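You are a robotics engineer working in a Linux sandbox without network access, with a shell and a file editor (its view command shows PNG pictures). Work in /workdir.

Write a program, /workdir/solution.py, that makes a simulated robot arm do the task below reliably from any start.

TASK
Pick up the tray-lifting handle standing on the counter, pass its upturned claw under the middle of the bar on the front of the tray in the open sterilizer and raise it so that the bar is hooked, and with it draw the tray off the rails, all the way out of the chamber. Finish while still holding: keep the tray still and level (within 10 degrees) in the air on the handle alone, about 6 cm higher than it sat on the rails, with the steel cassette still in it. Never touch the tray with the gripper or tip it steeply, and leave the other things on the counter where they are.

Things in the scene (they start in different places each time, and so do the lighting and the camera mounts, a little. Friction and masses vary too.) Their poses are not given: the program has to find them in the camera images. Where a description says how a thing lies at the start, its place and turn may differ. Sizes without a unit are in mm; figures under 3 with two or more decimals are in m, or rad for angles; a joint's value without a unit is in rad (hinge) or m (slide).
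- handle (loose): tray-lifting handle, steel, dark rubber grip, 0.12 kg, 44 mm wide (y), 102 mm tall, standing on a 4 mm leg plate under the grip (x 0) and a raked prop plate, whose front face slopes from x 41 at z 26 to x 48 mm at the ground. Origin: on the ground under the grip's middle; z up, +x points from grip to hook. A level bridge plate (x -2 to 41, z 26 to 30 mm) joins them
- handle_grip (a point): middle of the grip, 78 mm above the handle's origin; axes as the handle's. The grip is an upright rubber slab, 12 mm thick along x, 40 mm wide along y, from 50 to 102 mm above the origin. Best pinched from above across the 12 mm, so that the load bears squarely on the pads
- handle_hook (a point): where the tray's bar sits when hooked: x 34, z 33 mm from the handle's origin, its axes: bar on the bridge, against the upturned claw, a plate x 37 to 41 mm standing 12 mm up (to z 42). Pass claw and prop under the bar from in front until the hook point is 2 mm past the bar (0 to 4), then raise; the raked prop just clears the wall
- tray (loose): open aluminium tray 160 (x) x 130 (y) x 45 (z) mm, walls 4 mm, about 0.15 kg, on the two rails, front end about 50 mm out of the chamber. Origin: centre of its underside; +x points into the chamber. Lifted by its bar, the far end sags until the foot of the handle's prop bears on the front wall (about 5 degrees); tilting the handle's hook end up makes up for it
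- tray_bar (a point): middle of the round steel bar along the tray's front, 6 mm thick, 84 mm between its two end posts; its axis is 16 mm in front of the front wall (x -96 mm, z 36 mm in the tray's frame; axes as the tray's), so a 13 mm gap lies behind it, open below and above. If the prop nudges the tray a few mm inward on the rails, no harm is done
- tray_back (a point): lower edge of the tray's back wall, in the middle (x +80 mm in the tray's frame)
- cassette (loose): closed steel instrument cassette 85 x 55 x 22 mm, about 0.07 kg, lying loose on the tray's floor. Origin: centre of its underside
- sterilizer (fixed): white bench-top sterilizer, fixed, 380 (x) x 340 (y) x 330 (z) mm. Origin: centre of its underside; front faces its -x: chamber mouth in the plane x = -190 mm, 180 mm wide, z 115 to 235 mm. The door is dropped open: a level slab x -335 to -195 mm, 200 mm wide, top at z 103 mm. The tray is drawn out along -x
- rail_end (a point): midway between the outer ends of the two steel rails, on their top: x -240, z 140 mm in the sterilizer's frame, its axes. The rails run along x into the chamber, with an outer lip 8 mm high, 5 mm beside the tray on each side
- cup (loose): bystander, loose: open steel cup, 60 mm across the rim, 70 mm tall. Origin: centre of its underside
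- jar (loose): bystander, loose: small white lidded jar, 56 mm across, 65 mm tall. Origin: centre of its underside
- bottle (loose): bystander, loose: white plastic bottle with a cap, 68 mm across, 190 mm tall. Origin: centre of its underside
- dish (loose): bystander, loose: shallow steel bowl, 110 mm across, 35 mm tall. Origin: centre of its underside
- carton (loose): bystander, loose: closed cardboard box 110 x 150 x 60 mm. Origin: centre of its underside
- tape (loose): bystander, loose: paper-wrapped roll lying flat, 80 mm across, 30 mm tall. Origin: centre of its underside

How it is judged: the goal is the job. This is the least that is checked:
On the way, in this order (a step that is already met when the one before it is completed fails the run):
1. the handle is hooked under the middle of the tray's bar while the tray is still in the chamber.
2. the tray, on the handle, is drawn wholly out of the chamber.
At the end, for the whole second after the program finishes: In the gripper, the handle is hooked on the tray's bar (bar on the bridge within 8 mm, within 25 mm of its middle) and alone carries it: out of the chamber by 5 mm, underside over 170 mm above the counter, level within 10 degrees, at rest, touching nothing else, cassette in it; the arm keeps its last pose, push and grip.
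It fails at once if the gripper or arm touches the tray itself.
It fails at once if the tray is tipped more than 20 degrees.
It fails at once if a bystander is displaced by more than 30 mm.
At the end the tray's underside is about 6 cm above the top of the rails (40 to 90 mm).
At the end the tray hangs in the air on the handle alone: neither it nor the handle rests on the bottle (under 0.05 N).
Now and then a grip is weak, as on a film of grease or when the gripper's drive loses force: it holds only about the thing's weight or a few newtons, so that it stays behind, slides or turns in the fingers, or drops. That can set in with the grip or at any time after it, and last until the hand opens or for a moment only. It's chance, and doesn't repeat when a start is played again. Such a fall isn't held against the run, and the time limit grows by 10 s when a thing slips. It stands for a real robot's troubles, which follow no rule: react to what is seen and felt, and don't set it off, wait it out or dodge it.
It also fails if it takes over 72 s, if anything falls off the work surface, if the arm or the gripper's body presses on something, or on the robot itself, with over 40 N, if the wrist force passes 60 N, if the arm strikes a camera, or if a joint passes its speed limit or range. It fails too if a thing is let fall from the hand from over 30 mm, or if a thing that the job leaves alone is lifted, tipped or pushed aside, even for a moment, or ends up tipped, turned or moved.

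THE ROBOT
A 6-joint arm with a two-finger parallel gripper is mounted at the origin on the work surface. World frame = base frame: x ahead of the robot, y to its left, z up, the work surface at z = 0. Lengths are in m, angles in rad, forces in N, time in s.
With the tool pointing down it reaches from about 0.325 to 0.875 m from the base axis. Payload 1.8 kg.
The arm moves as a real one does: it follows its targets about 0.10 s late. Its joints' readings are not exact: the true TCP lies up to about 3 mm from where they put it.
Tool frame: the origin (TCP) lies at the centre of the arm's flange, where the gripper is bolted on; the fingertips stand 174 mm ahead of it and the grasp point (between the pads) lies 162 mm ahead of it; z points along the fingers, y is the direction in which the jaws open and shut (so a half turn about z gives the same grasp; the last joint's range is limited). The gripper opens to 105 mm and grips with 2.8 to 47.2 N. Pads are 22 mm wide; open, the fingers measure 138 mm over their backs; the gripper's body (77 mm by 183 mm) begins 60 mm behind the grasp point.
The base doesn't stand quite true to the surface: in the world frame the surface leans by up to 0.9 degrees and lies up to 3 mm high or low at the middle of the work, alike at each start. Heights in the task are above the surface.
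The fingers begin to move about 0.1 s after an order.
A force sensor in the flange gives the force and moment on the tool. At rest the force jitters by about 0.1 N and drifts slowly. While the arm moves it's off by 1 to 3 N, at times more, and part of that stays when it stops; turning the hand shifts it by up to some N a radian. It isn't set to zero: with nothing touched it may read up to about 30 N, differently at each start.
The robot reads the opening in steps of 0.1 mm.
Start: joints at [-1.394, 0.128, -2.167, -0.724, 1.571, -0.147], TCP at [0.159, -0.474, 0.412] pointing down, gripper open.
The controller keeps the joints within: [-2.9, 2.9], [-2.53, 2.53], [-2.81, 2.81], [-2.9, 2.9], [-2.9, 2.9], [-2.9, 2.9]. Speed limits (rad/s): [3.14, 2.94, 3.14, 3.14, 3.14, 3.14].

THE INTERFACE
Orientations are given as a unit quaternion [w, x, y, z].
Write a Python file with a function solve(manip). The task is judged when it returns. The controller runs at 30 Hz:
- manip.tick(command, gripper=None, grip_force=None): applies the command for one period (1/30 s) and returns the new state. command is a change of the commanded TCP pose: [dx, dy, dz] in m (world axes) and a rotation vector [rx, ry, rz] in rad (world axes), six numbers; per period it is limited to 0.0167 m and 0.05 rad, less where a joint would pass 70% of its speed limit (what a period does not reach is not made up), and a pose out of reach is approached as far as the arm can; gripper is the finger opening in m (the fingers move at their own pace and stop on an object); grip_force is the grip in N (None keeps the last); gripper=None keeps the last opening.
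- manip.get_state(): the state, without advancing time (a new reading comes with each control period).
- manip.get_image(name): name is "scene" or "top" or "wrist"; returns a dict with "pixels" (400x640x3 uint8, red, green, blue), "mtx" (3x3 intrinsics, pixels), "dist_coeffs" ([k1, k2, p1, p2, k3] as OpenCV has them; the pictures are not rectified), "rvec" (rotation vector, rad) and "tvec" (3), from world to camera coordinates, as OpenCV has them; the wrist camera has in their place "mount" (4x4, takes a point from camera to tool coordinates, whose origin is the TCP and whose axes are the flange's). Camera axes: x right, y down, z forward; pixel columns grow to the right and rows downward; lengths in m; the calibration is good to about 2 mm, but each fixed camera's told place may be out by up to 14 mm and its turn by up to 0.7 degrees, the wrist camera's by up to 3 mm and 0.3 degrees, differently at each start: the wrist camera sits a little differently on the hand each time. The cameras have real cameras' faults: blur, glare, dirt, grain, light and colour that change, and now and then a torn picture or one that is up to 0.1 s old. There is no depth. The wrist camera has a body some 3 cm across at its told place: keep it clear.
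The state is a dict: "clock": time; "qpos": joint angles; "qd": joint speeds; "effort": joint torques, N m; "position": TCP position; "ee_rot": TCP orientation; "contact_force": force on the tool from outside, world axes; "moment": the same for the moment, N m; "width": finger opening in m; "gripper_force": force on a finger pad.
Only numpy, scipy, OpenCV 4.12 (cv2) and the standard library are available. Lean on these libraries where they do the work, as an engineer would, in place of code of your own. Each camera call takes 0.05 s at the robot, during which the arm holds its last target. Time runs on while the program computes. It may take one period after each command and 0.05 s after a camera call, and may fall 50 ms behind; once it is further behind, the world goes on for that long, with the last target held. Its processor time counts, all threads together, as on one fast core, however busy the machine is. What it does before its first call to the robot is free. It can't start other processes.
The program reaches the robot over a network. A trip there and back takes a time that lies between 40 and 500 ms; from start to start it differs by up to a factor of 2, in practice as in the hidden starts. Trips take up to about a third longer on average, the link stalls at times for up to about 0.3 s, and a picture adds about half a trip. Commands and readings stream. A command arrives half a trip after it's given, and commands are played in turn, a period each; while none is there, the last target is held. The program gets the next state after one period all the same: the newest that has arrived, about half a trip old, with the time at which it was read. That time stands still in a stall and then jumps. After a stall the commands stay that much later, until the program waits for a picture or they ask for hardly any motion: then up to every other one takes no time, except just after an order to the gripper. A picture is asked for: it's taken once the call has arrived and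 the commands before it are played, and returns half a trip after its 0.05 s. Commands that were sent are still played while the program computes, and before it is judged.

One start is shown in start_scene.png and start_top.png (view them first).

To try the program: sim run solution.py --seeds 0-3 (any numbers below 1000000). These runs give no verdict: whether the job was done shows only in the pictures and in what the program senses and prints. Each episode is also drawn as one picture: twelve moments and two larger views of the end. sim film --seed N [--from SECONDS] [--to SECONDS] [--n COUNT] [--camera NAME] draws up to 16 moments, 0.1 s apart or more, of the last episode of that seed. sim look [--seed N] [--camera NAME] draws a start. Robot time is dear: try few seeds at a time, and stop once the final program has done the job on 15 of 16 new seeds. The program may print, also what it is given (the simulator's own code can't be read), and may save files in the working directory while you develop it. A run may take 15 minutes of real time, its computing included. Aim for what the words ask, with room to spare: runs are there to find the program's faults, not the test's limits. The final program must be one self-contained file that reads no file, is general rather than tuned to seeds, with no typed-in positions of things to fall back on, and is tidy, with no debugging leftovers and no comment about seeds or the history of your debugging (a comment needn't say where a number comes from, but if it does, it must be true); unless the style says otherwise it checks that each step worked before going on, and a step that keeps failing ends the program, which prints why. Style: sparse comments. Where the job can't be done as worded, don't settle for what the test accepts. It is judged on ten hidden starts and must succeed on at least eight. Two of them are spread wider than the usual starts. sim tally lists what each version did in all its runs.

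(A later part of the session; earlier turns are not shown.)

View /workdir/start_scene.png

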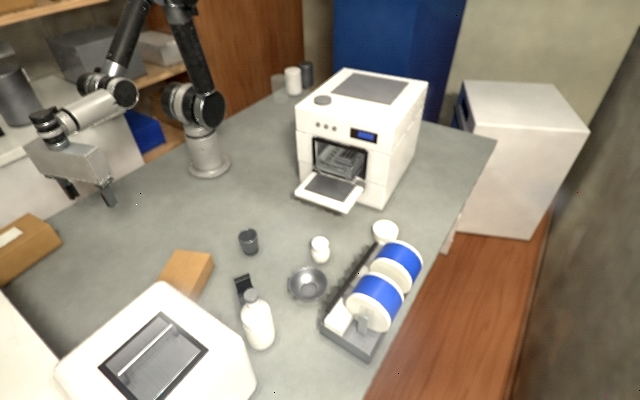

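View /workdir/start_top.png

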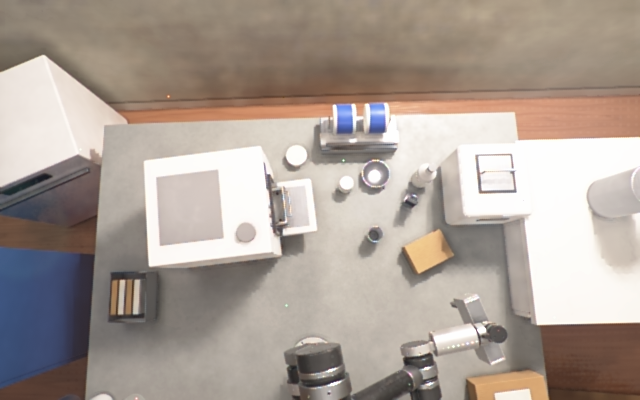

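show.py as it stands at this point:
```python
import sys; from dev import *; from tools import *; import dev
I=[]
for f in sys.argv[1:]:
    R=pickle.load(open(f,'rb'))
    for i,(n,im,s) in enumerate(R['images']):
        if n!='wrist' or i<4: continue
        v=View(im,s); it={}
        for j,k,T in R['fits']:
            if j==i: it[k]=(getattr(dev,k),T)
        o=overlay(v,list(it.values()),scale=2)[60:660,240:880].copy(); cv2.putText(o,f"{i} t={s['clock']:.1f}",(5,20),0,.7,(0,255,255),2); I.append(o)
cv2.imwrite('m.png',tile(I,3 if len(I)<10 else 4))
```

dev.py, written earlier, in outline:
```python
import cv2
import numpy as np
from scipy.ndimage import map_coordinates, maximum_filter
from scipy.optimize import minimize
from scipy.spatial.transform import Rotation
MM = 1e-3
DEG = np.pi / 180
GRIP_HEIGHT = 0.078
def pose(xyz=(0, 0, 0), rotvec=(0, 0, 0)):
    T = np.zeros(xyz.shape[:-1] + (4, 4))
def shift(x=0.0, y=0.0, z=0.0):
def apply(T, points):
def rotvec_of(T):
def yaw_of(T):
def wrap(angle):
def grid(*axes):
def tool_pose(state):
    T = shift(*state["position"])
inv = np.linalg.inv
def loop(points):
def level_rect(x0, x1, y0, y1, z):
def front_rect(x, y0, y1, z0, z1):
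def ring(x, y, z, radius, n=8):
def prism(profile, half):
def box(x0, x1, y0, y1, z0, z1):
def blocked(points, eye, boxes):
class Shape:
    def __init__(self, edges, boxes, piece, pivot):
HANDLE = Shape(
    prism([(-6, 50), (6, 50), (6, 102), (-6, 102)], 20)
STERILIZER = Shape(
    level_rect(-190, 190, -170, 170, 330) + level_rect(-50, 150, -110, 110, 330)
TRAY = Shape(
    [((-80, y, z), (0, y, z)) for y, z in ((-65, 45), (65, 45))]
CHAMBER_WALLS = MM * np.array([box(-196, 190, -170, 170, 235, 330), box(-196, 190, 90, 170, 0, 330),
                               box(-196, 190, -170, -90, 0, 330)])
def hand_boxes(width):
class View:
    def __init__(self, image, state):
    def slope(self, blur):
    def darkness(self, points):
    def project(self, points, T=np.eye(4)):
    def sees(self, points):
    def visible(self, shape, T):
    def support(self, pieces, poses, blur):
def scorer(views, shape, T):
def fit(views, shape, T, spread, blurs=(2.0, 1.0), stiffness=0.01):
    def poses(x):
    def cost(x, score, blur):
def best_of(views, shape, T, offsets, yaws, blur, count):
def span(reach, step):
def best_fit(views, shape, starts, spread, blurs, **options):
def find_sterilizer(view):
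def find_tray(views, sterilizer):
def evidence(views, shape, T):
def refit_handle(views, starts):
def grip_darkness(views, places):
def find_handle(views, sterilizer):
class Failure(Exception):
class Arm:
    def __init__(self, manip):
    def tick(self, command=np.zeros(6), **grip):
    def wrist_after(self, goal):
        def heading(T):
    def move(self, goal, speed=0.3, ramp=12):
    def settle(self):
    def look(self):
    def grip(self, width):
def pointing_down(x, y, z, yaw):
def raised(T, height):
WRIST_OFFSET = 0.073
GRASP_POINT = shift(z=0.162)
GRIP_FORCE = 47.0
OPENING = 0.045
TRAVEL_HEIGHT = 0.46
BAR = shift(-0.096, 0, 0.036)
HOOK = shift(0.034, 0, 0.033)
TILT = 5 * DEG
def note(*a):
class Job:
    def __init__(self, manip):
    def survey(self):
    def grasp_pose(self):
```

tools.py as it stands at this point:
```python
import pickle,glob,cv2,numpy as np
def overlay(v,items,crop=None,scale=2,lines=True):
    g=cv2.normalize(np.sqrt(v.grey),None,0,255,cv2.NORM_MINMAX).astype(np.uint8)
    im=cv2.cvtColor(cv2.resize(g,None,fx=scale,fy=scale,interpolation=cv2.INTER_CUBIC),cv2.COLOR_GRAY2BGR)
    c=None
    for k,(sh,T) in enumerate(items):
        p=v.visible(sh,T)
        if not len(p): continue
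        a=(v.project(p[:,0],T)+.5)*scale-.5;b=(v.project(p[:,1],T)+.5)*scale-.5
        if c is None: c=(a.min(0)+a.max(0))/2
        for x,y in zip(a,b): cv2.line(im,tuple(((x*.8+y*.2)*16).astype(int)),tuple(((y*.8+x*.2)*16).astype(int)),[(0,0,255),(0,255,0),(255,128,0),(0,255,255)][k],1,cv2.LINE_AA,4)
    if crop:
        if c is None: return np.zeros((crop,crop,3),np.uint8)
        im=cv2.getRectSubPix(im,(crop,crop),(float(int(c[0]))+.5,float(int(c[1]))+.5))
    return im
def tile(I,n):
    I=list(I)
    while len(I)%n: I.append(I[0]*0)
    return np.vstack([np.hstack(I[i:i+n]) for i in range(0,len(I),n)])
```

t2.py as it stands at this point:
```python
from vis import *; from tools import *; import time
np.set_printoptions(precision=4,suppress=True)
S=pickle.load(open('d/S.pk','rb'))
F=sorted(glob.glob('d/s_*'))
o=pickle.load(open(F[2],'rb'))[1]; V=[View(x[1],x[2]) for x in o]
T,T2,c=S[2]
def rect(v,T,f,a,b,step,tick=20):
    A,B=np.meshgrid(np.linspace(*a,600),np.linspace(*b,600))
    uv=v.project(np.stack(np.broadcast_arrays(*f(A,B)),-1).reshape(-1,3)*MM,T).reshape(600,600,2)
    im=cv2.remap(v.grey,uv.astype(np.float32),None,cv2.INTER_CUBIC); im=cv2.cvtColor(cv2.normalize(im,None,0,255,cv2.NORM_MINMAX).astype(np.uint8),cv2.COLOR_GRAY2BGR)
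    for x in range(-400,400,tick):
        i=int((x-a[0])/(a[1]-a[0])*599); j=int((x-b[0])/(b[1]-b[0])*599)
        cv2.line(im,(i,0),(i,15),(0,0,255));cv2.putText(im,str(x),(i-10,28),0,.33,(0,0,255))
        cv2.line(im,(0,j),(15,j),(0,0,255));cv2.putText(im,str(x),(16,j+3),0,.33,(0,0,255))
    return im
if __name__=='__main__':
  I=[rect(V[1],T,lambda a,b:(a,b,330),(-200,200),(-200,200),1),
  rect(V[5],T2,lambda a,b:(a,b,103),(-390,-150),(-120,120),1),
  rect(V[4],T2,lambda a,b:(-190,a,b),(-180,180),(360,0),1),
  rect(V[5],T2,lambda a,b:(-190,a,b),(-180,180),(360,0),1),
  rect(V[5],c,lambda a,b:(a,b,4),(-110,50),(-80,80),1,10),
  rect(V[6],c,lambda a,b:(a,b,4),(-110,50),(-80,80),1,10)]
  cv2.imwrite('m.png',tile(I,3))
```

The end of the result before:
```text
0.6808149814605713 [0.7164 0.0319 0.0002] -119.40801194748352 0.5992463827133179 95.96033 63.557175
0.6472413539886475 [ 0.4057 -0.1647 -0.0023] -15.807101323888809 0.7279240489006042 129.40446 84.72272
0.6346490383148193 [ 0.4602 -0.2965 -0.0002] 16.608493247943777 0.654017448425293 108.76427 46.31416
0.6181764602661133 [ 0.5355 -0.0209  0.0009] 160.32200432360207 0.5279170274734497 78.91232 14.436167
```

```bash
cd /workdir; sim run dev.py --seeds 1-2
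```

```text
seed 1: stopped at 12.19 s: the force at the wrist passed 60 N (12.19 s, 2.19 s of it while the program computed)
  peaks (forces smoothed over 0.04 s; joint_speed as a share of its limit): {'wrist_N': 60.31, 'joint_speed': 0.35}
  printed:
    0.0 sterilizer <[507.9 386.8  -1.6] [ 0.   0.  95.6]> 1.2009
    6.5 tray <[538.  213.1 137. ] [-0.   0.1 94.9]> 0.7276 <[-162.9    1.7  144.6] [ 0.   0.1 -0. ]>
    6.5 handle <[ 465.3 -528.1    0.1] [  -0.    -0.  -124.2]> 0.6310
    d/r_1799217538.186.pkl
seed 2: ran (27.76 s, 2.7 s of it while the program computed)
  peaks (forces smoothed over 0.04 s; joint_speed as a share of its limit): {'wrist_N': 3.87, 'joint_speed': 0.31}
  printed:
    0.0 sterilizer <[634.6 254.4  -0.2] [ 0.  0. 78.]> 1.5903
    6.3 tray <[590.2  92.5 132.4] [ 0.2  0.3 77.2]> 0.7117 <[-161.3    4.9  137.2] [0.3 0.1 0.1]>
    6.3 handle <[ 460.1 -296.2   -2. ] [ 0.   0.  16.2]> 0.6421
    10.4 hover <[ 459.8 -296.    -2.5] [ 0.   0.  16.8]> 0.9609 0.0102
    12.8 width 0.0117
    13.7 hold <[ 0.7 -0.3  0.3] [ 0.4  0.3 -0.7]> 0.6867
    17.9 hold <[ 0.1  0.6 -1.2] [-0.3 -0.3 -0.6]> 0.5897
    17.9 tray <[-0.4  1.1  1.5] [0.1 0.  0.1]> 0.7522 <[-34.2  -1.2 -22. ] [-0.3 -5.3 -0.6]>
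    19.2 hold <[-0.3 -1.3  0.5] [-0.6  0.4  0.5]> 0.5640
    19.2 tray <[-1.3 -0.1  2.1] [-0.3  0.1  0. ]> 0.6419 <[  4.2  -0.7 -20.6] [-0.5 -4.7  0.4]>
    21.4 hold <[-0.6  2.2 -3.3] [-0.1 -0.2 -0.1]> 0.7317
    21.4 tray <[-0.5 -1.3 10.5] [0.2 0.  1. ]> 0.7146 <[  0.5   3.1 -10.5] [-0.3 -5.  -1. ]>
    21.4 in sterilizer <[-161.1    6.5  162.4] [0.4 0.1 1.1]>
    24.3 hold <[-0.8 -0.4 -0.1] [-0.5  0.5 -0. ]> 0.6077
    24.3 tray <[ 0.3 -1.  11.4] [ 0.9 -0.3  1. ]> 0.9583 <[ -0.2   3.  -10.9] [-0.9 -4.7 -1. ]>
    24.3 in sterilizer <[-303.2    3.8  166.4] [0.5 0.5 1.2]>
    26.2 hold <[ -2.2   2.1 -10.3] [-0.8  1.   1. ]> 0.6507
    26.2 tray <[ 7.8 -4.6 14.1] [ 0.1 -4.1 -0.6]> 0.4853 <[-6.   3.6 -6.8] [-0.1 -0.9  0.6]>
    26.2 in sterilizer <[-296.2    5.   204.5] [-0.6 -2.8  0.6]>
    d/r_1799217547.185.pkl
seed 1 drawn, picture: /workdir/pics/film_7_1.png
seed 2 drawn, picture: /workdir/pics/film_7_2.png
2 run
```

View /workdir/pics/film_7_2.png

```bash
cd /workdir; python3 show.py d/r_1799217547.185.pkl
```

View /workdir/m.png

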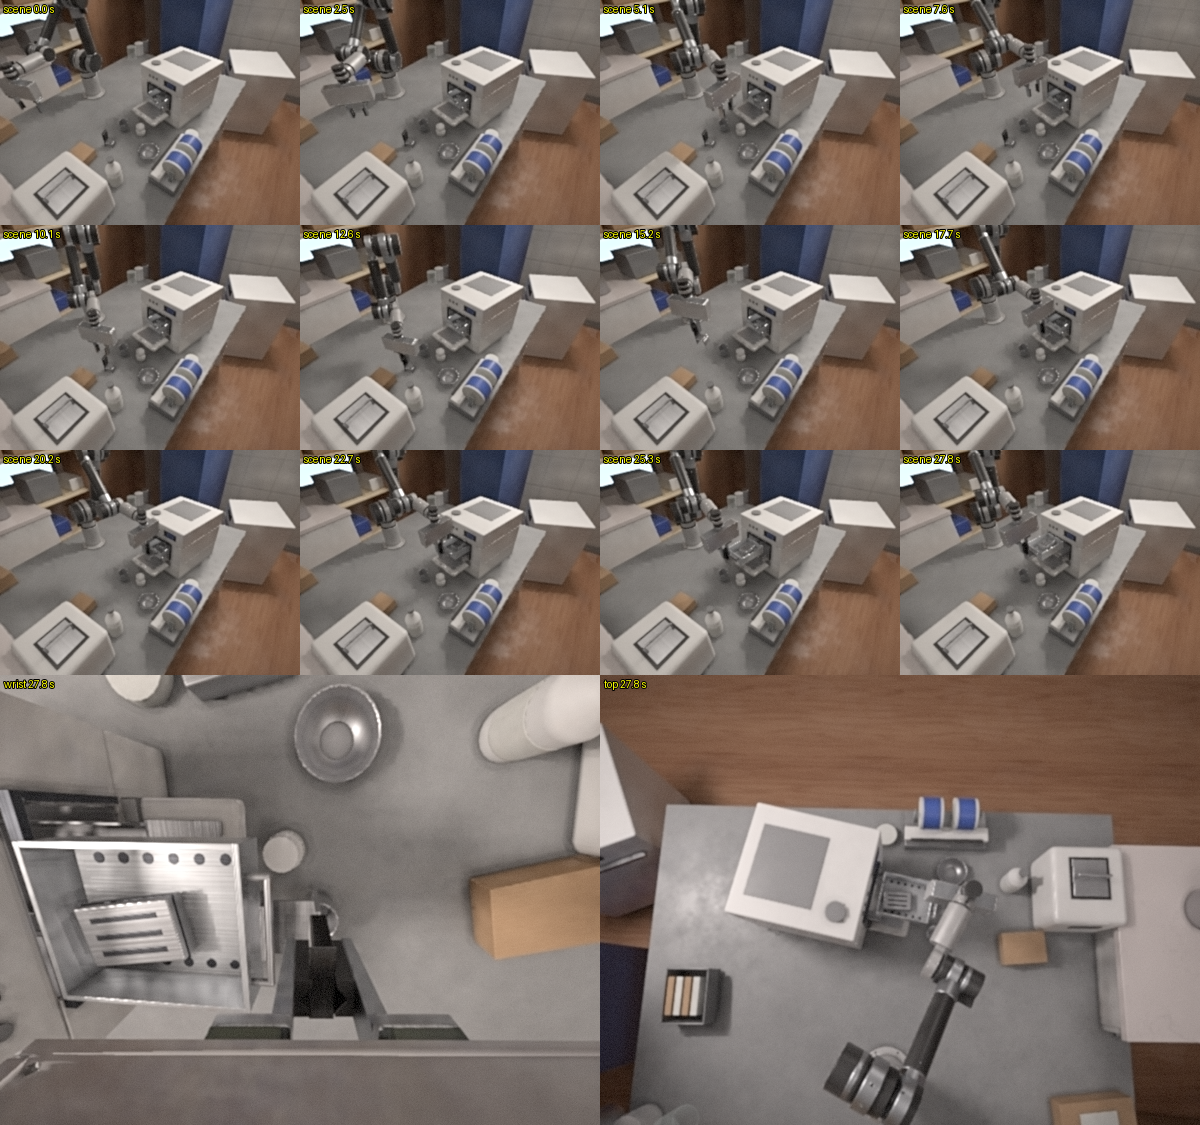

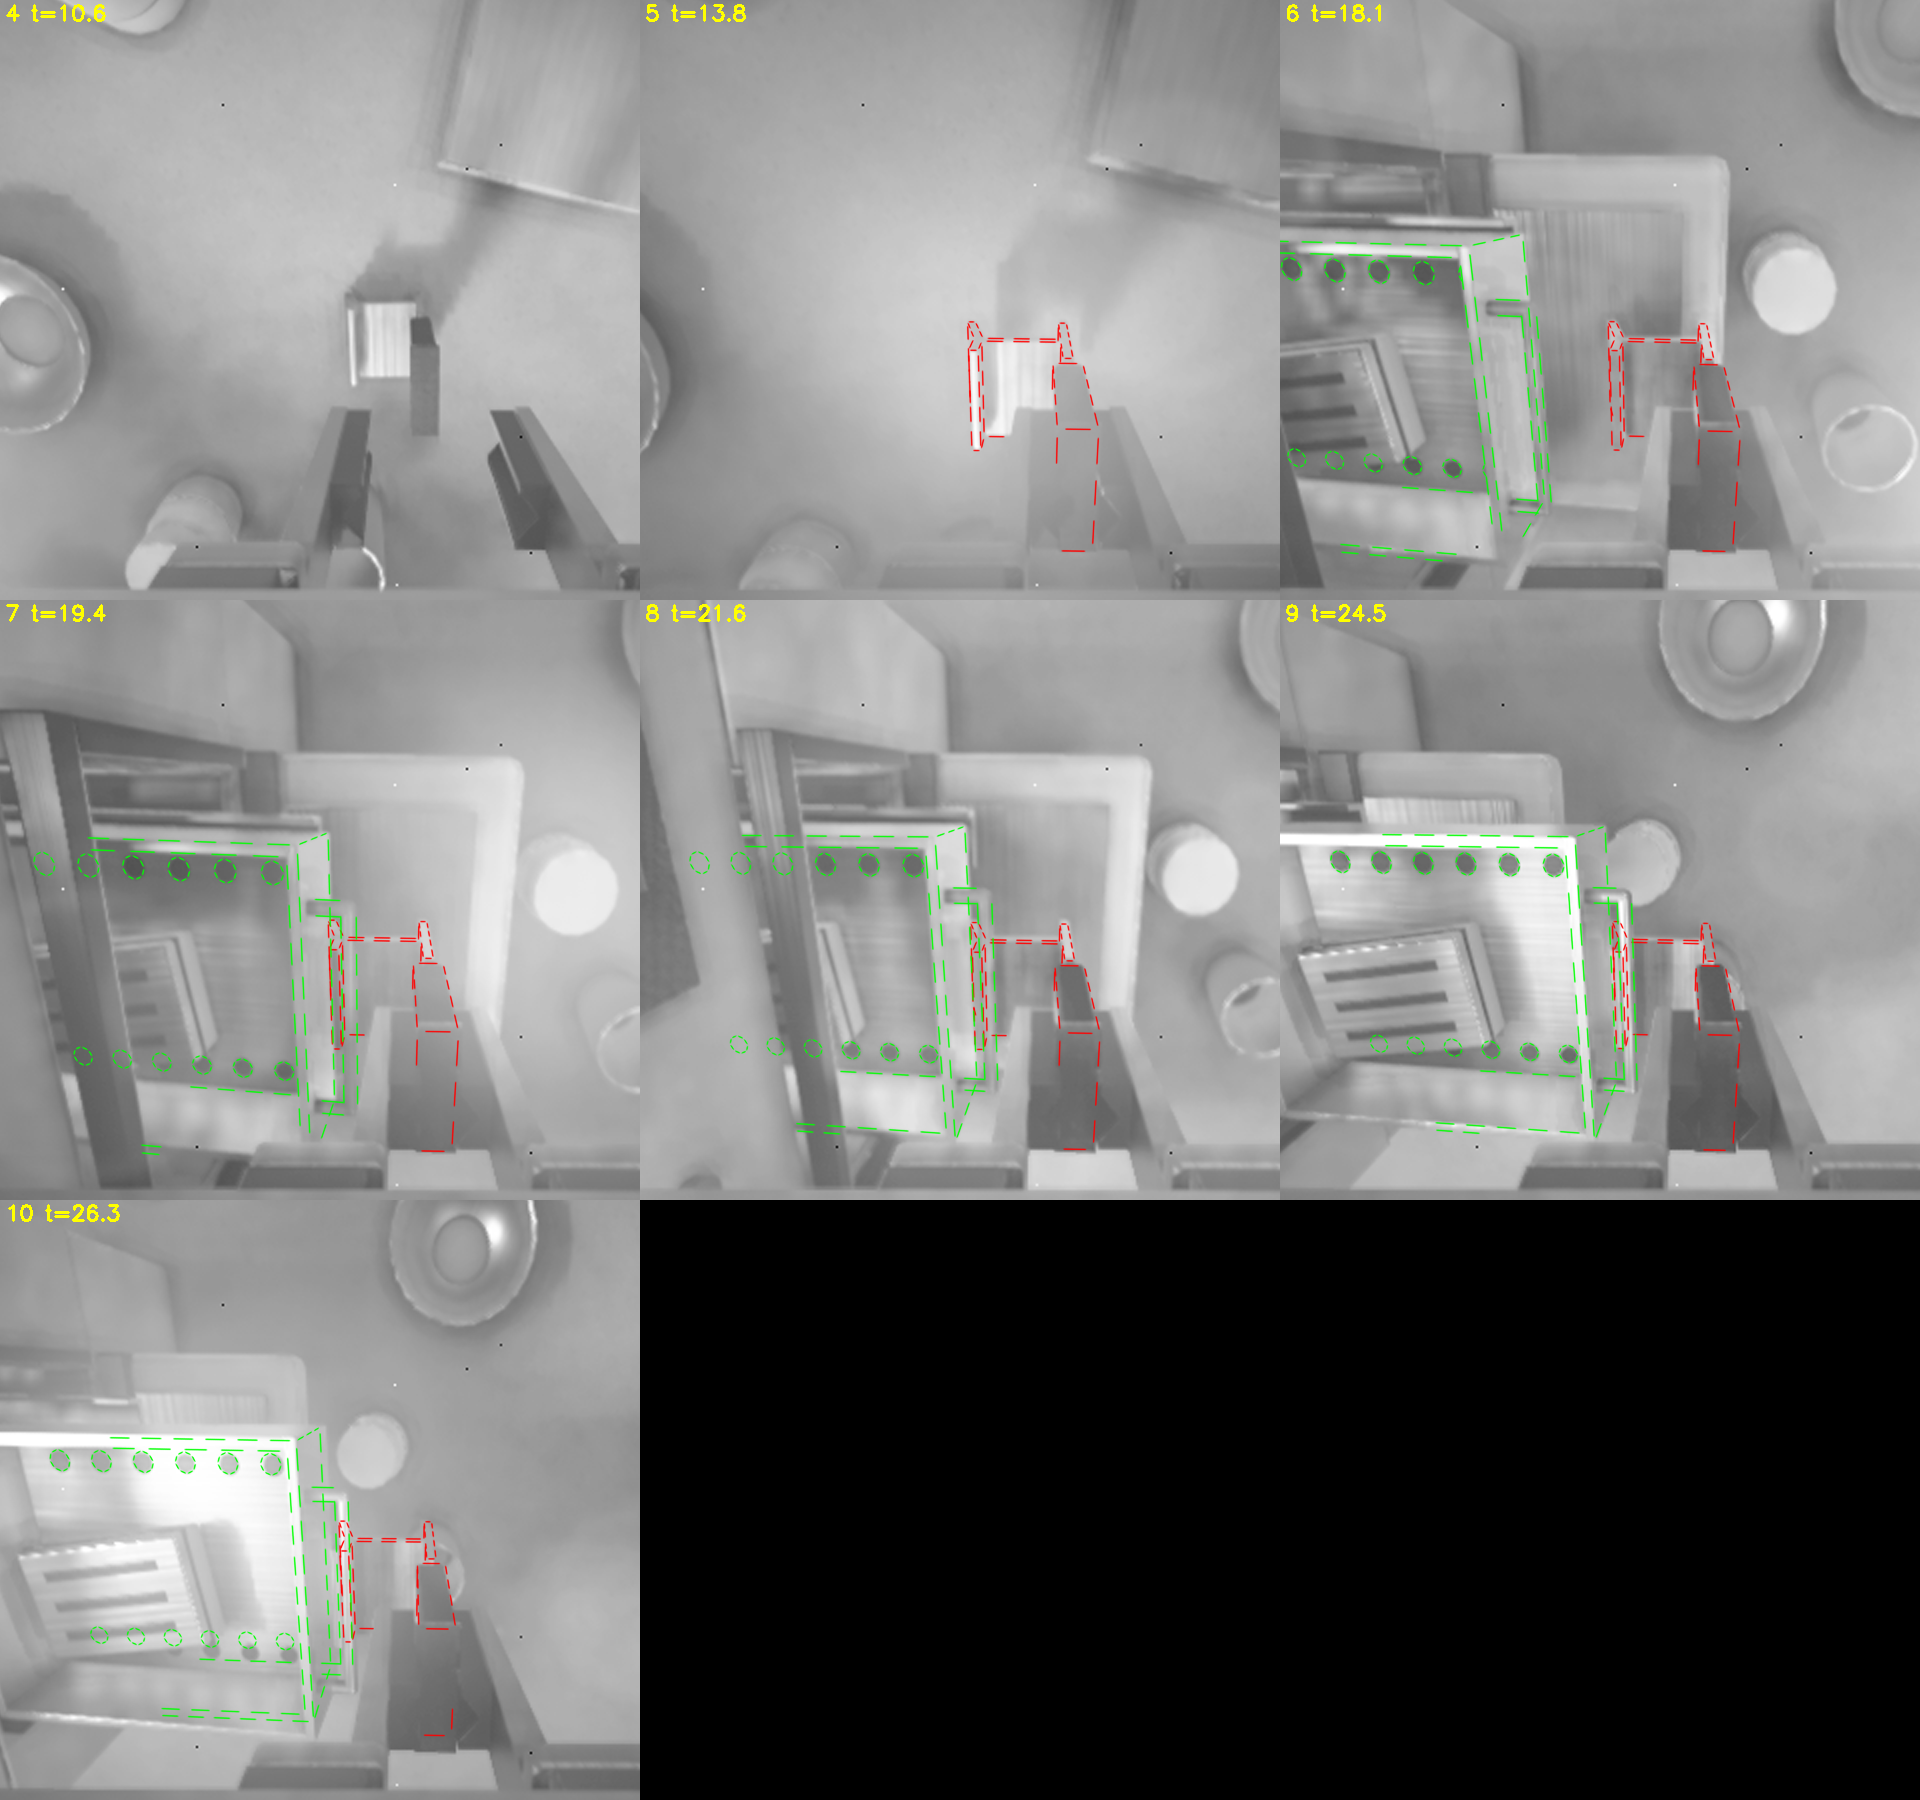

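```bash
cd /workdir; cat > t3.py <<'E'
from dev import *; from tools import *
np.set_printoptions(precision=3,suppress=True)
R=pickle.load(open('d/r_1799217538.186.pkl','rb'))
V=[View(im,s) for n,im,s in R['images'][1:4]]
S=[T for j,k,T in R['fits'] if k=='STERILIZER'][-1]
I=[]
for st in (pose((.4653,-.5281,0),(0,0,-124.2*DEG)),pose((.5355,-.0209,0),(0,0,160*DEG))):
    T,s=fit(V,HANDLE,st,(5,5,3,0,0,10),(1.5,1.))
    print(T[:3,3],s,[evidence([v],HANDLE,T) for v in V],[grip_darkness([v],T[:3,3]) for v in V])
    I+=[overlay(v,[(HANDLE,T)],scale=1) for v in V]
cv2.imwrite('m.png',tile(I,3))
R=pickle.load(open('d/r_1799217547.185.pkl','rb'))
for s in R['states'][::6]:
    if s['clock']>11.5: 
        Q=tool_pose(s)[:3,:3].T; print(round(s['clock'],2),s['position'],Q@s['contact_force'],Q@s['moment'],s['width'],round(s['gripper_force'],1))
E
python3 t3.py
```

View /workdir/m.png

```text
[ 0.465 -0.528  0.   ] 0.625864565372467 [np.float32(33.620174), np.float32(33.753), np.float32(7.884881)] [array([0.258]), array([0.142]), array([0.])]
[ 0.535 -0.019 -0.001] 0.4803021550178528 [np.float32(28.262445), np.float32(27.131609), np.float32(11.657284)] [array([0.174]), array([0.207]), array([0.238])]
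11.63 [ 0.46  -0.296  0.268] [ 4.065  1.961 17.933] [ 0.281 -0.017 -0.077] 0.044992 0.0
11.83 [ 0.46  -0.296  0.246] [ 4.875  1.771 17.502] [ 0.279 -0.014 -0.071] 0.044992 0.0
12.03 [ 0.46  -0.296  0.237] [ 4.873  1.432 17.684] [ 0.273 -0.013 -0.075] 0.044992 0.0
12.23 [ 0.46  -0.296  0.237] [ 4.595  1.68  17.652] [ 0.291 -0.006 -0.068] 0.044992 0.0
12.43 [ 0.46  -0.296  0.237] [ 4.651  2.062 17.566] [ 0.285 -0.015 -0.071] 0.044252 0.0
12.63 [ 0.46  -0.296  0.237] [ 4.867  4.206 16.99 ] [-0.091 -0.095 -0.099] 0.01184 6.7
12.83 [ 0.459 -0.296  0.237] [ 4.151  1.604 17.587] [ 0.301 -0.019 -0.077] 0.011692 47.0
13.03 [ 0.459 -0.296  0.238] [ 4.442  1.53  19.668] [ 0.278 -0.014 -0.071] 0.011692 47.0
13.23 [ 0.459 -0.296  0.247] [ 4.102  1.882 19.993] [ 0.289 -0.012 -0.061] 0.011692 47.0
13.43 [ 0.459 -0.296  0.26 ] [ 4.527  2.35  19.22 ] [ 0.294 -0.016 -0.07 ] 0.011692 47.0
13.63 [ 0.459 -0.296  0.259] [ 4.638  1.566 19.277] [ 0.277 -0.012 -0.067] 0.011692 47.0
14.01 [ 0.459 -0.296  0.259] [ 4.625  1.997 19.573] [ 0.284 -0.012 -0.07 ] 0.011692 47.0
14.21 [ 0.459 -0.296  0.262] [ 4.528  2.031 21.405] [ 0.276 -0.01  -0.076] 0.011692 47.0
14.41 [ 0.459 -0.297  0.31 ] [ 5.352  1.349 19.956] [ 0.292  0.003 -0.069] 0.011692 47.0
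14.61 [ 0.46  -0.297  0.371] [ 4.302  1.55  19.602] [ 0.292 -0.013 -0.076] 0.011692 47.0
14.81 [ 0.46  -0.297  0.427] [ 4.487  1.703 19.052] [ 0.282 -0.015 -0.084] 0.011692 47.0
15.01 [ 0.459 -0.297  0.457] [ 4.194  2.106 18.361] [ 0.281 -0.016 -0.059] 0.011692 47.0
15.21 [ 0.46  -0.296  0.457] [ 4.681  2.142 19.714] [ 0.219  0.049 -0.07 ] 0.011692 47.0
15.41 [ 0.471 -0.272  0.46 ] [ 4.557  2.865 18.838] [ 0.249 -0.001 -0.063] 0.011692 47.0
15.61 [ 0.486 -0.233  0.46 ] [ 3.588  3.78  18.409] [ 0.27  -0.002 -0.053] 0.011692 47.0
15.81 [ 0.501 -0.195  0.46 ] [ 2.196  3.325 18.536] [ 0.267  0.016 -0.036] 0.011692 47.0
16.01 [ 0.515 -0.156  0.461] [ 1.644  5.095 19.137] [ 0.246 -0.009 -0.032] 0.011692 47.0
16.21 [ 0.533 -0.119  0.462] [ 0.887  4.531 19.227] [ 0.252  0.022 -0.01 ] 0.011692 47.0
16.41 [ 0.546 -0.092  0.462] [ 0.315  3.851 18.666] [ 0.304  0.037 -0.009] 0.011692 47.0
16.61 [ 0.549 -0.088  0.46 ] [-0.595  4.184 18.613] [ 0.221  0.024 -0.001] 0.011692 47.0
16.81 [ 0.551 -0.088  0.452] [ 0.16   4.558 17.242] [ 0.215  0.046 -0.001] 0.011692 47.0
17.01 [ 0.551 -0.088  0.423] [ 0.503  3.866 18.492] [ 0.212  0.021 -0.007] 0.011692 47.0
17.21 [ 0.551 -0.088  0.393] [-0.859  3.802 18.636] [ 0.22   0.027 -0.003] 0.011692 47.0
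17.41 [ 0.552 -0.088  0.365] [-0.423  3.519 18.987] [ 0.212  0.033 -0.007] 0.011692 47.0
17.61 [ 0.551 -0.088  0.353] [-0.04   4.279 18.439] [ 0.21   0.025 -0.009] 0.011692 47.0
17.81 [ 0.55  -0.087  0.352] [-0.142  4.106 18.195] [0.224 0.024 0.004] 0.011692 47.0
18.24 [ 0.55  -0.087  0.352] [ 0.233  3.825 18.07 ] [ 0.217  0.017 -0.006] 0.011692 47.0
18.44 [ 0.55  -0.086  0.352] [ 0.126  4.446 17.729] [ 0.184  0.021 -0.003] 0.011692 47.0
18.64 [ 0.552 -0.076  0.352] [ 0.141  4.498 18.452] [ 0.21   0.025 -0.01 ] 0.011692 47.0
18.84 [ 0.554 -0.061  0.353] [ 0.548  4.309 19.207] [ 0.23   0.025 -0.005] 0.011692 47.0
18.97 [ 0.557 -0.053  0.355] [-0.2    3.569 19.097] [ 0.257  0.031 -0.003] 0.011692 47.0
19.24 [ 0.558 -0.049  0.356] [-0.384  4.598 18.597] [0.23  0.038 0.002] 0.011692 47.0
19.7 [ 0.559 -0.05   0.356] [-0.138  4.499 18.974] [ 0.233  0.041 -0.006] 0.011692 47.0
19.9 [ 0.56  -0.05   0.354] [ 0.167  4.146 18.968] [ 0.231  0.041 -0.01 ] 0.011692 47.0
20.1 [ 0.559 -0.05   0.356] [ 0.073  4.571 19.584] [0.157 0.046 0.007] 0.011692 47.0
20.3 [ 0.559 -0.051  0.363] [ 0.004  4.709 19.208] [ 0.138  0.043 -0.001] 0.011692 47.0
20.5 [ 0.559 -0.052  0.369] [ 0.181  4.033 21.384] [-0.084  0.043 -0.004] 0.011692 47.0
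20.7 [ 0.559 -0.052  0.375] [ 0.367  3.939 21.443] [-0.102  0.057 -0.008] 0.011692 47.0
20.9 [ 0.559 -0.052  0.381] [-0.125  5.063 20.828] [-0.095  0.057 -0.003] 0.011692 47.0
21.1 [ 0.559 -0.052  0.387] [ 0.449  3.711 21.29 ] [-0.097  0.053 -0.005] 0.011692 47.0
21.3 [ 0.559 -0.052  0.39 ] [-0.312  4.161 21.261] [-0.095  0.059 -0.001] 0.011692 47.0
21.73 [ 0.559 -0.052  0.39 ] [ 0.284  4.094 21.573] [-0.1    0.051 -0.009] 0.011692 47.0
21.93 [ 0.559 -0.052  0.39 ] [ 0.185  4.459 21.347] [-0.093  0.049 -0.   ] 0.011692 47.0
22.13 [ 0.558 -0.057  0.39 ] [ 0.06   3.735 20.653] [-0.081  0.049  0.008] 0.011692 47.0
22.33 [ 0.556 -0.071  0.392] [ 0.423  3.948 20.669] [-0.104  0.051 -0.002] 0.011692 47.0
22.53 [ 0.553 -0.086  0.394] [ 0.339  4.257 20.993] [-0.117  0.048 -0.005] 0.011692 47.0
22.73 [ 0.55  -0.102  0.394] [-0.186  3.779 20.333] [-0.1    0.059  0.007] 0.011692 47.0
22.93 [ 0.546 -0.117  0.393] [ 0.286  4.341 20.75 ] [-0.112  0.054 -0.002] 0.011692 47.0
23.13 [ 0.542 -0.132  0.392] [-0.14   4.249 20.121] [-0.114  0.054 -0.008] 0.011692 47.0
23.33 [ 0.538 -0.147  0.391] [ 0.664  3.501 20.413] [-0.114  0.061  0.   ] 0.011692 47.0
23.53 [ 0.535 -0.163  0.393] [ 0.806  3.787 20.89 ] [-0.108  0.06  -0.005] 0.011692 47.0
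23.73 [ 0.532 -0.178  0.396] [ 0.607  3.724 20.614] [-0.123  0.047 -0.01 ] 0.011692 47.0
23.93 [ 0.53  -0.188  0.397] [-0.268  4.309 21.102] [-0.144  0.047 -0.004] 0.011692 47.0
24.13 [ 0.53  -0.19   0.397] [ 0.301  3.79  20.397] [-0.114  0.045 -0.007] 0.011692 47.0
24.33 [ 0.53  -0.191  0.395] [ 0.327  4.067 20.386] [-0.114  0.053 -0.006] 0.011692 47.0
24.79 [ 0.53  -0.191  0.395] [ 0.489  4.287 20.227] [-0.118  0.051 -0.007] 0.011692 47.0
24.99 [ 0.531 -0.191  0.395] [ 0.333  3.813 20.495] [-0.114  0.068 -0.004] 0.011692 47.0
25.19 [ 0.531 -0.191  0.399] [ 0.649  4.264 22.211] [-0.112  0.055 -0.011] 0.011692 47.1
25.39 [ 0.531 -0.191  0.415] [ 0.111  4.234 21.127] [-0.092  0.065 -0.002] 0.011692 47.0
25.59 [ 0.532 -0.191  0.427] [-0.079  4.574 21.073] [-0.099  0.053 -0.002] 0.011692 47.0
25.79 [ 0.532 -0.192  0.437] [ 0.072  4.651 20.983] [-0.102  0.061 -0.005] 0.011692 47.0
25.99 [ 0.532 -0.192  0.442] [ 0.73   4.726 21.088] [-0.102  0.064 -0.009] 0.011692 47.0
```

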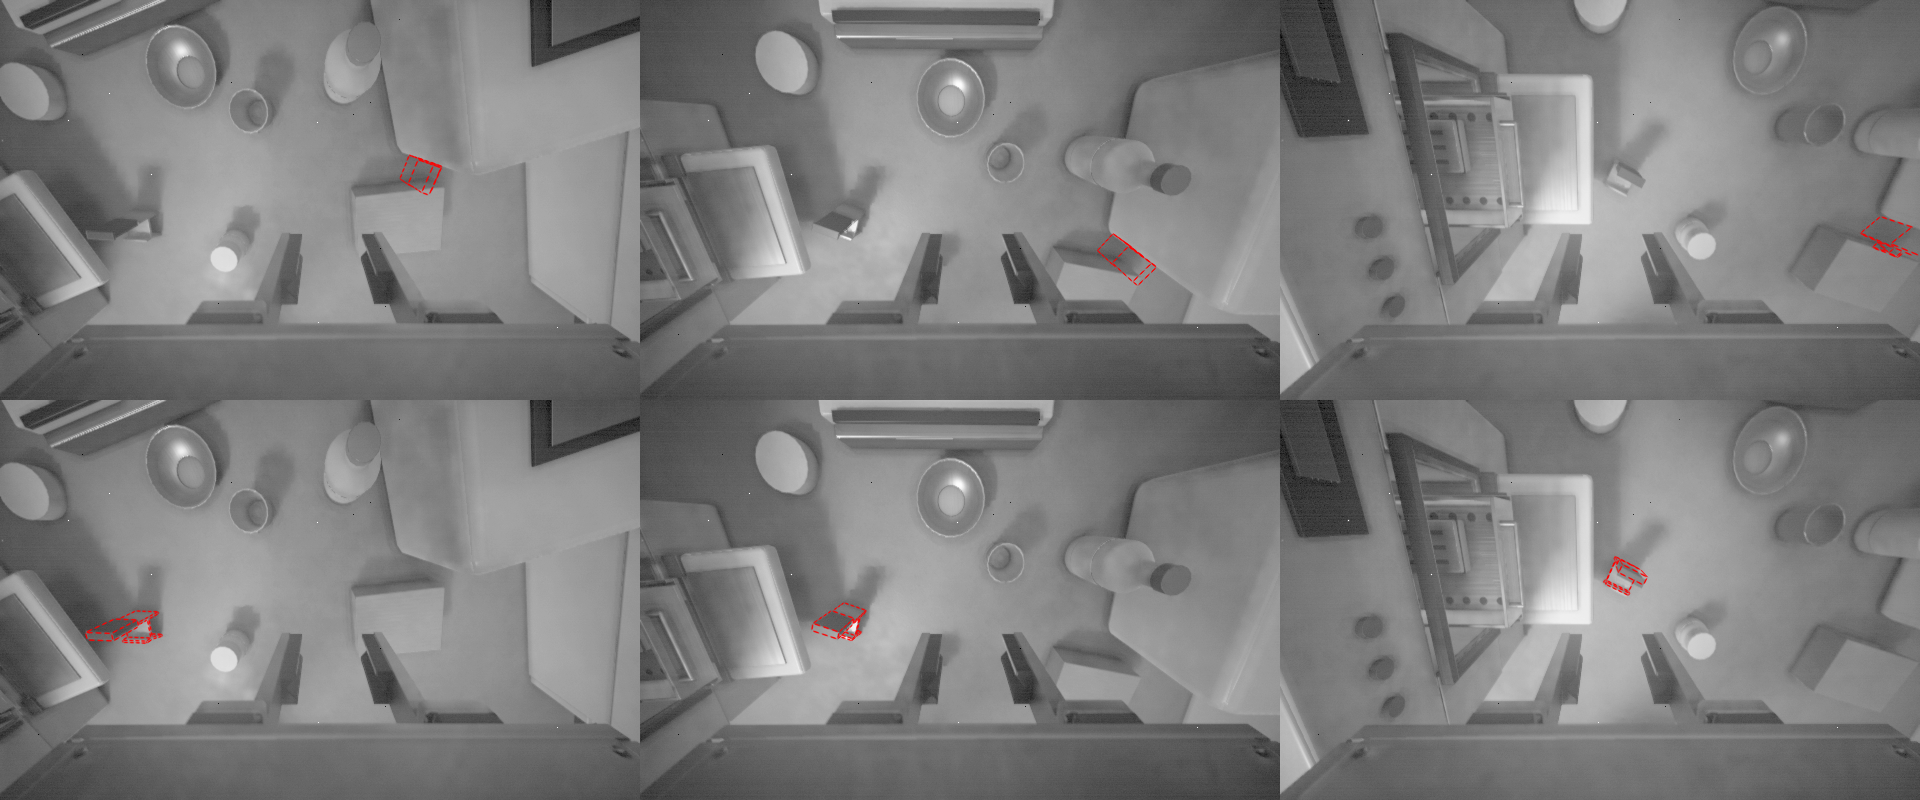

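```bash
cd /workdir; cat > t4.py <<'E'
from dev import *; from tools import *
import sys
np.set_printoptions(precision=2,suppress=True)
def likeness(view, shape, T, slack=0.002):
    pieces = view.visible(shape, T)
    if len(pieces) < 0.15*len(shape.pieces): return None
    a, b = view.project(pieces[:, 0], T), view.project(pieces[:, 1], T)
    length = np.linalg.norm(b - a, axis=1) + 1e-3
    d = (b - a) / length[:, None]; n = d[:, ::-1] * (1, -1)
    gap = ((a + b) / 2)[:, None] - (a + b) / 2
    across, along = (gap * n[:, None]).sum(-1), (gap * d[:, None]).sum(-1)
    overlap = np.exp(-(across / 2) ** 2 - (1.7*along / (length[:,None]/2+length/2+.5)) ** 2) * (d @ d.T) ** 8
    w = length / overlap.sum(1)
    nudges = view.camera @ pose(grid(span(slack, slack), span(slack, slack), [0])) @ inv(view.camera)
    s = np.tanh(1.5*view.support(pieces, nudges @ T, 1.0))
    return float((s @ w).max() / w.sum())
def cands(views, sterilizer):
    xs, ys = np.arange(0.25, 0.9, 0.005), np.arange(-0.7, 0.4, 0.005)
    places = grid(xs, ys, [0])
    x, y, _ = apply(inv(sterilizer), places).T
    taken = ((x > -0.21) & (abs(y) < 0.19)) | ((x > -0.33) & (abs(y) < 0.1))
    dark = (grip_darkness(views, places) * ~taken).reshape(len(xs), -1)
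    peaks = np.flatnonzero((dark == maximum_filter(dark, 7)) & (dark > 0))
    offsets = grid(span(0.012, 0.004), span(0.012, 0.004), [0])
    yaws = np.arange(0, 360, 15) * DEG
    out=[]
    for r,k in enumerate(peaks[np.argsort(-dark.flat[peaks])][:14]):
        for sc,T in best_of(views, HANDLE, shift(*places[k]), offsets, yaws, 1.5, 2):
          for turn in (0,np.pi):
            T2,s=fit(views,HANDLE,T@pose(rotvec=(0,0,turn)),(5,5,3,0,0,10),(1.5,1.))
            L=[likeness(v,HANDLE,T2) for v in views]; L=[l for l in L if l is not None]
            out.append((sum(L)/(len(L)+.3),r,T2[:2,3],round(yaw_of(T2)/DEG),round(s,2),np.array(L),grip_darkness(views,T2[:3,3]),round(sc,2)))
    return sorted(out,key=lambda o:-o[0])
sets=[]
S=pickle.load(open('d/S.pk','rb'))
for f,ss in zip(sorted(glob.glob('d/s_*')),S):
    o=pickle.load(open(f,'rb'))[1]; sets.append(([View(x[1],x[2]) for x in o[3:6]],ss[1]))
for f in sorted(glob.glob('d/r_*')):
    R=pickle.load(open(f,'rb')); sets.append(([View(im,s) for n,im,s in R['images'][1:4]],[T for j,k,T in R['fits'] if k=='STERILIZER'][-1]))
for V,S in sets:
    c=cands(V,S); print()
    print(c[0]); print([x for x in c if np.linalg.norm(x[2]-c[0][2])<.03 and abs(wrap((x[3]-c[0][3])*DEG))>.3][0])
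    for x in [x for x in c if np.linalg.norm(x[2]-c[0][2])>.03][:2]: print(x)
E
python3 t4.py
```

```text

(0.6059652898215218, 0, array([0.72, 0.03]), -119, 0.6, array([0.69, 0.67, 0.63]), array([0.38]), np.float32(0.6))
(0.5093621144040253, 0, array([0.72, 0.03]), 64, 0.62, array([0.6 , 0.48, 0.6 ]), array([0.37]), np.float32(0.6))
(0.2672748170139158, 4, array([ 0.62, -0.29]), -113, 0.28, array([0.32, 0.31, 0.25]), array([0.16]), np.float32(0.27))
(0.2630910655553444, 4, array([ 0.62, -0.29]), -115, 0.3, array([0.28, 0.36, 0.23]), array([0.16]), np.float32(0.32))

(0.5515295992684581, 0, array([ 0.41, -0.16]), -16, 0.73, array([0.54, 0.62, 0.65]), array([0.47]), np.float32(0.6))
(0.4730294964988228, 0, array([ 0.41, -0.16]), 164, 0.7, array([0.47, 0.62, 0.48]), array([0.47]), np.float32(0.6))
(0.27501678616484304, 1, array([ 0.62, -0.28]), -91, 0.3, array([0.27, 0.24, 0.4 ]), array([0.25]), np.float32(0.32))
(0.2588507983964459, 1, array([ 0.62, -0.3 ]), -118, 0.38, array([0.28, 0.33, 0.25]), array([0.25]), np.float32(0.41))

(0.6100755762844775, 0, array([ 0.46, -0.3 ]), 17, 0.65, array([0.68, 0.7 , 0.63]), array([0.29]), np.float32(0.6))
(0.4450297337263358, 0, array([ 0.46, -0.3 ]), -161, 0.52, array([0.33, 0.64, 0.5 ]), array([0.29]), np.float32(0.6))
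(0.5081362919736483, 4, array([ 0.24, -0.49]), -74, 0.88, array([0.66]), array([0.]), np.float32(0.39))
(0.26466564731790304, 13, array([ 0.78, -0.1 ]), 1, 0.2, array([0.26, 0.43, 0.18]), array([0.03]), np.float32(0.11))

(0.499703947895316, 1, array([ 0.54, -0.02]), 160, 0.53, array([0.58, 0.56, 0.51]), array([0.25]), np.float32(0.42))
(0.23763193547483644, 1, array([ 0.54, -0.02]), -19, 0.22, array([0.25, 0.27, 0.26]), array([0.25]), np.float32(0.42))
(0.337436811285338, 0, array([ 0.27, -0.49]), -163, 1.2, array([0.44]), array([0.]), np.float32(0.3))
(0.2632839834403392, 7, array([0.32, 0.35]), 83, 0.25, array([0.38, 0.23]), array([0.]), np.float32(0.22))

(0.5820044486879266, 0, array([ 0.3 , -0.42]), -179, 1.31, array([0.76]), array([0.]), np.float64(1.4))
(0.23081641557899088, 0, array([ 0.29, -0.41]), -89, 0.58, array([0.48, 0.05]), array([0.39]), np.float64(0.86))
(0.42216487972678923, 2, array([ 0.54, -0.02]), 160, 0.48, array([0.51, 0.47, 0.42]), array([0.27]), np.float32(0.31))
(0.4002677655292608, 2, array([ 0.54, -0.02]), 160, 0.46, array([0.48, 0.48, 0.36]), array([0.28]), np.float32(0.33))

(0.5758407446854307, 0, array([ 0.46, -0.3 ]), 16, 0.64, array([0.59, 0.68, 0.62]), array([0.27]), np.float32(0.57))
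(0.43552263816686476, 2, array([ 0.46, -0.3 ]), -160, 0.42, array([0.39, 0.62, 0.43]), array([0.27]), np.float32(0.58))
(0.2497753496908844, 4, array([0.39, 0.21]), -142, 0.25, array([0.2 , 0.31, 0.32]), array([0.]), np.float32(0.3))
(0.221615045596467, 12, array([ 0.32, -0.16]), 144, 0.43, array([0.29]), array([0.]), np.float64(0.44))
```

```bash
cd /workdir; cat > t5.py <<'E'
from dev import *; from tools import *
from t2 import rect
np.set_printoptions(precision=4,suppress=True)
R=pickle.load(open('d/r_1799217547.185.pkl','rb'))
A=[];b=[]
for s in R['states']:
    T=tool_pose(s);q=s['qpos'];n=np.array([-np.sin(q[0]),np.cos(q[0]),0]);A.append([1,T[:3,2]@n]);b.append(T[:3,3]@n)
print(np.linalg.lstsq(np.array(A),np.array(b)))
R=pickle.load(open('d/r_1799217538.186.pkl','rb'))
V=[View(im,s) for n,im,s in R['images'][1:4]]
X=cv2.triangulatePoints(V[0].P,V[1].P,np.array([363.,44]),np.array([531.,179]));X=X[:3,0]/X[3,0];print(X)
I=[]
for v in V[:2]:
    d=v.camera[:2,3]-X[:2];T=pose((X[0],X[1],X[2]-.19),(0,0,np.arctan2(d[1],d[0])))
    I.append(rect(v,T,lambda a,b:(0,a,b),(-130,130),(230,-30),1,10))
I.append(rect(v,T,lambda a,b:(a,b,190),(-50,50),(-50,50),1,10))
o=pickle.load(open(sorted(glob.glob('d/s_*'))[1],'rb'))[1]
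I.append(cv2.resize(o[0][1]['pixels'][240:330,210:300,::-1],(600,600),interpolation=cv2.INTER_CUBIC))
cv2.imwrite('m.png',tile(I,2))
E
python3 t5.py
```

View /workdir/m.png

```text
(array([0.0731, 0.0422]), array([0.]), np.int32(2), array([25.5908,  1.0779]))
[ 0.633  -0.4523  0.1833]
```

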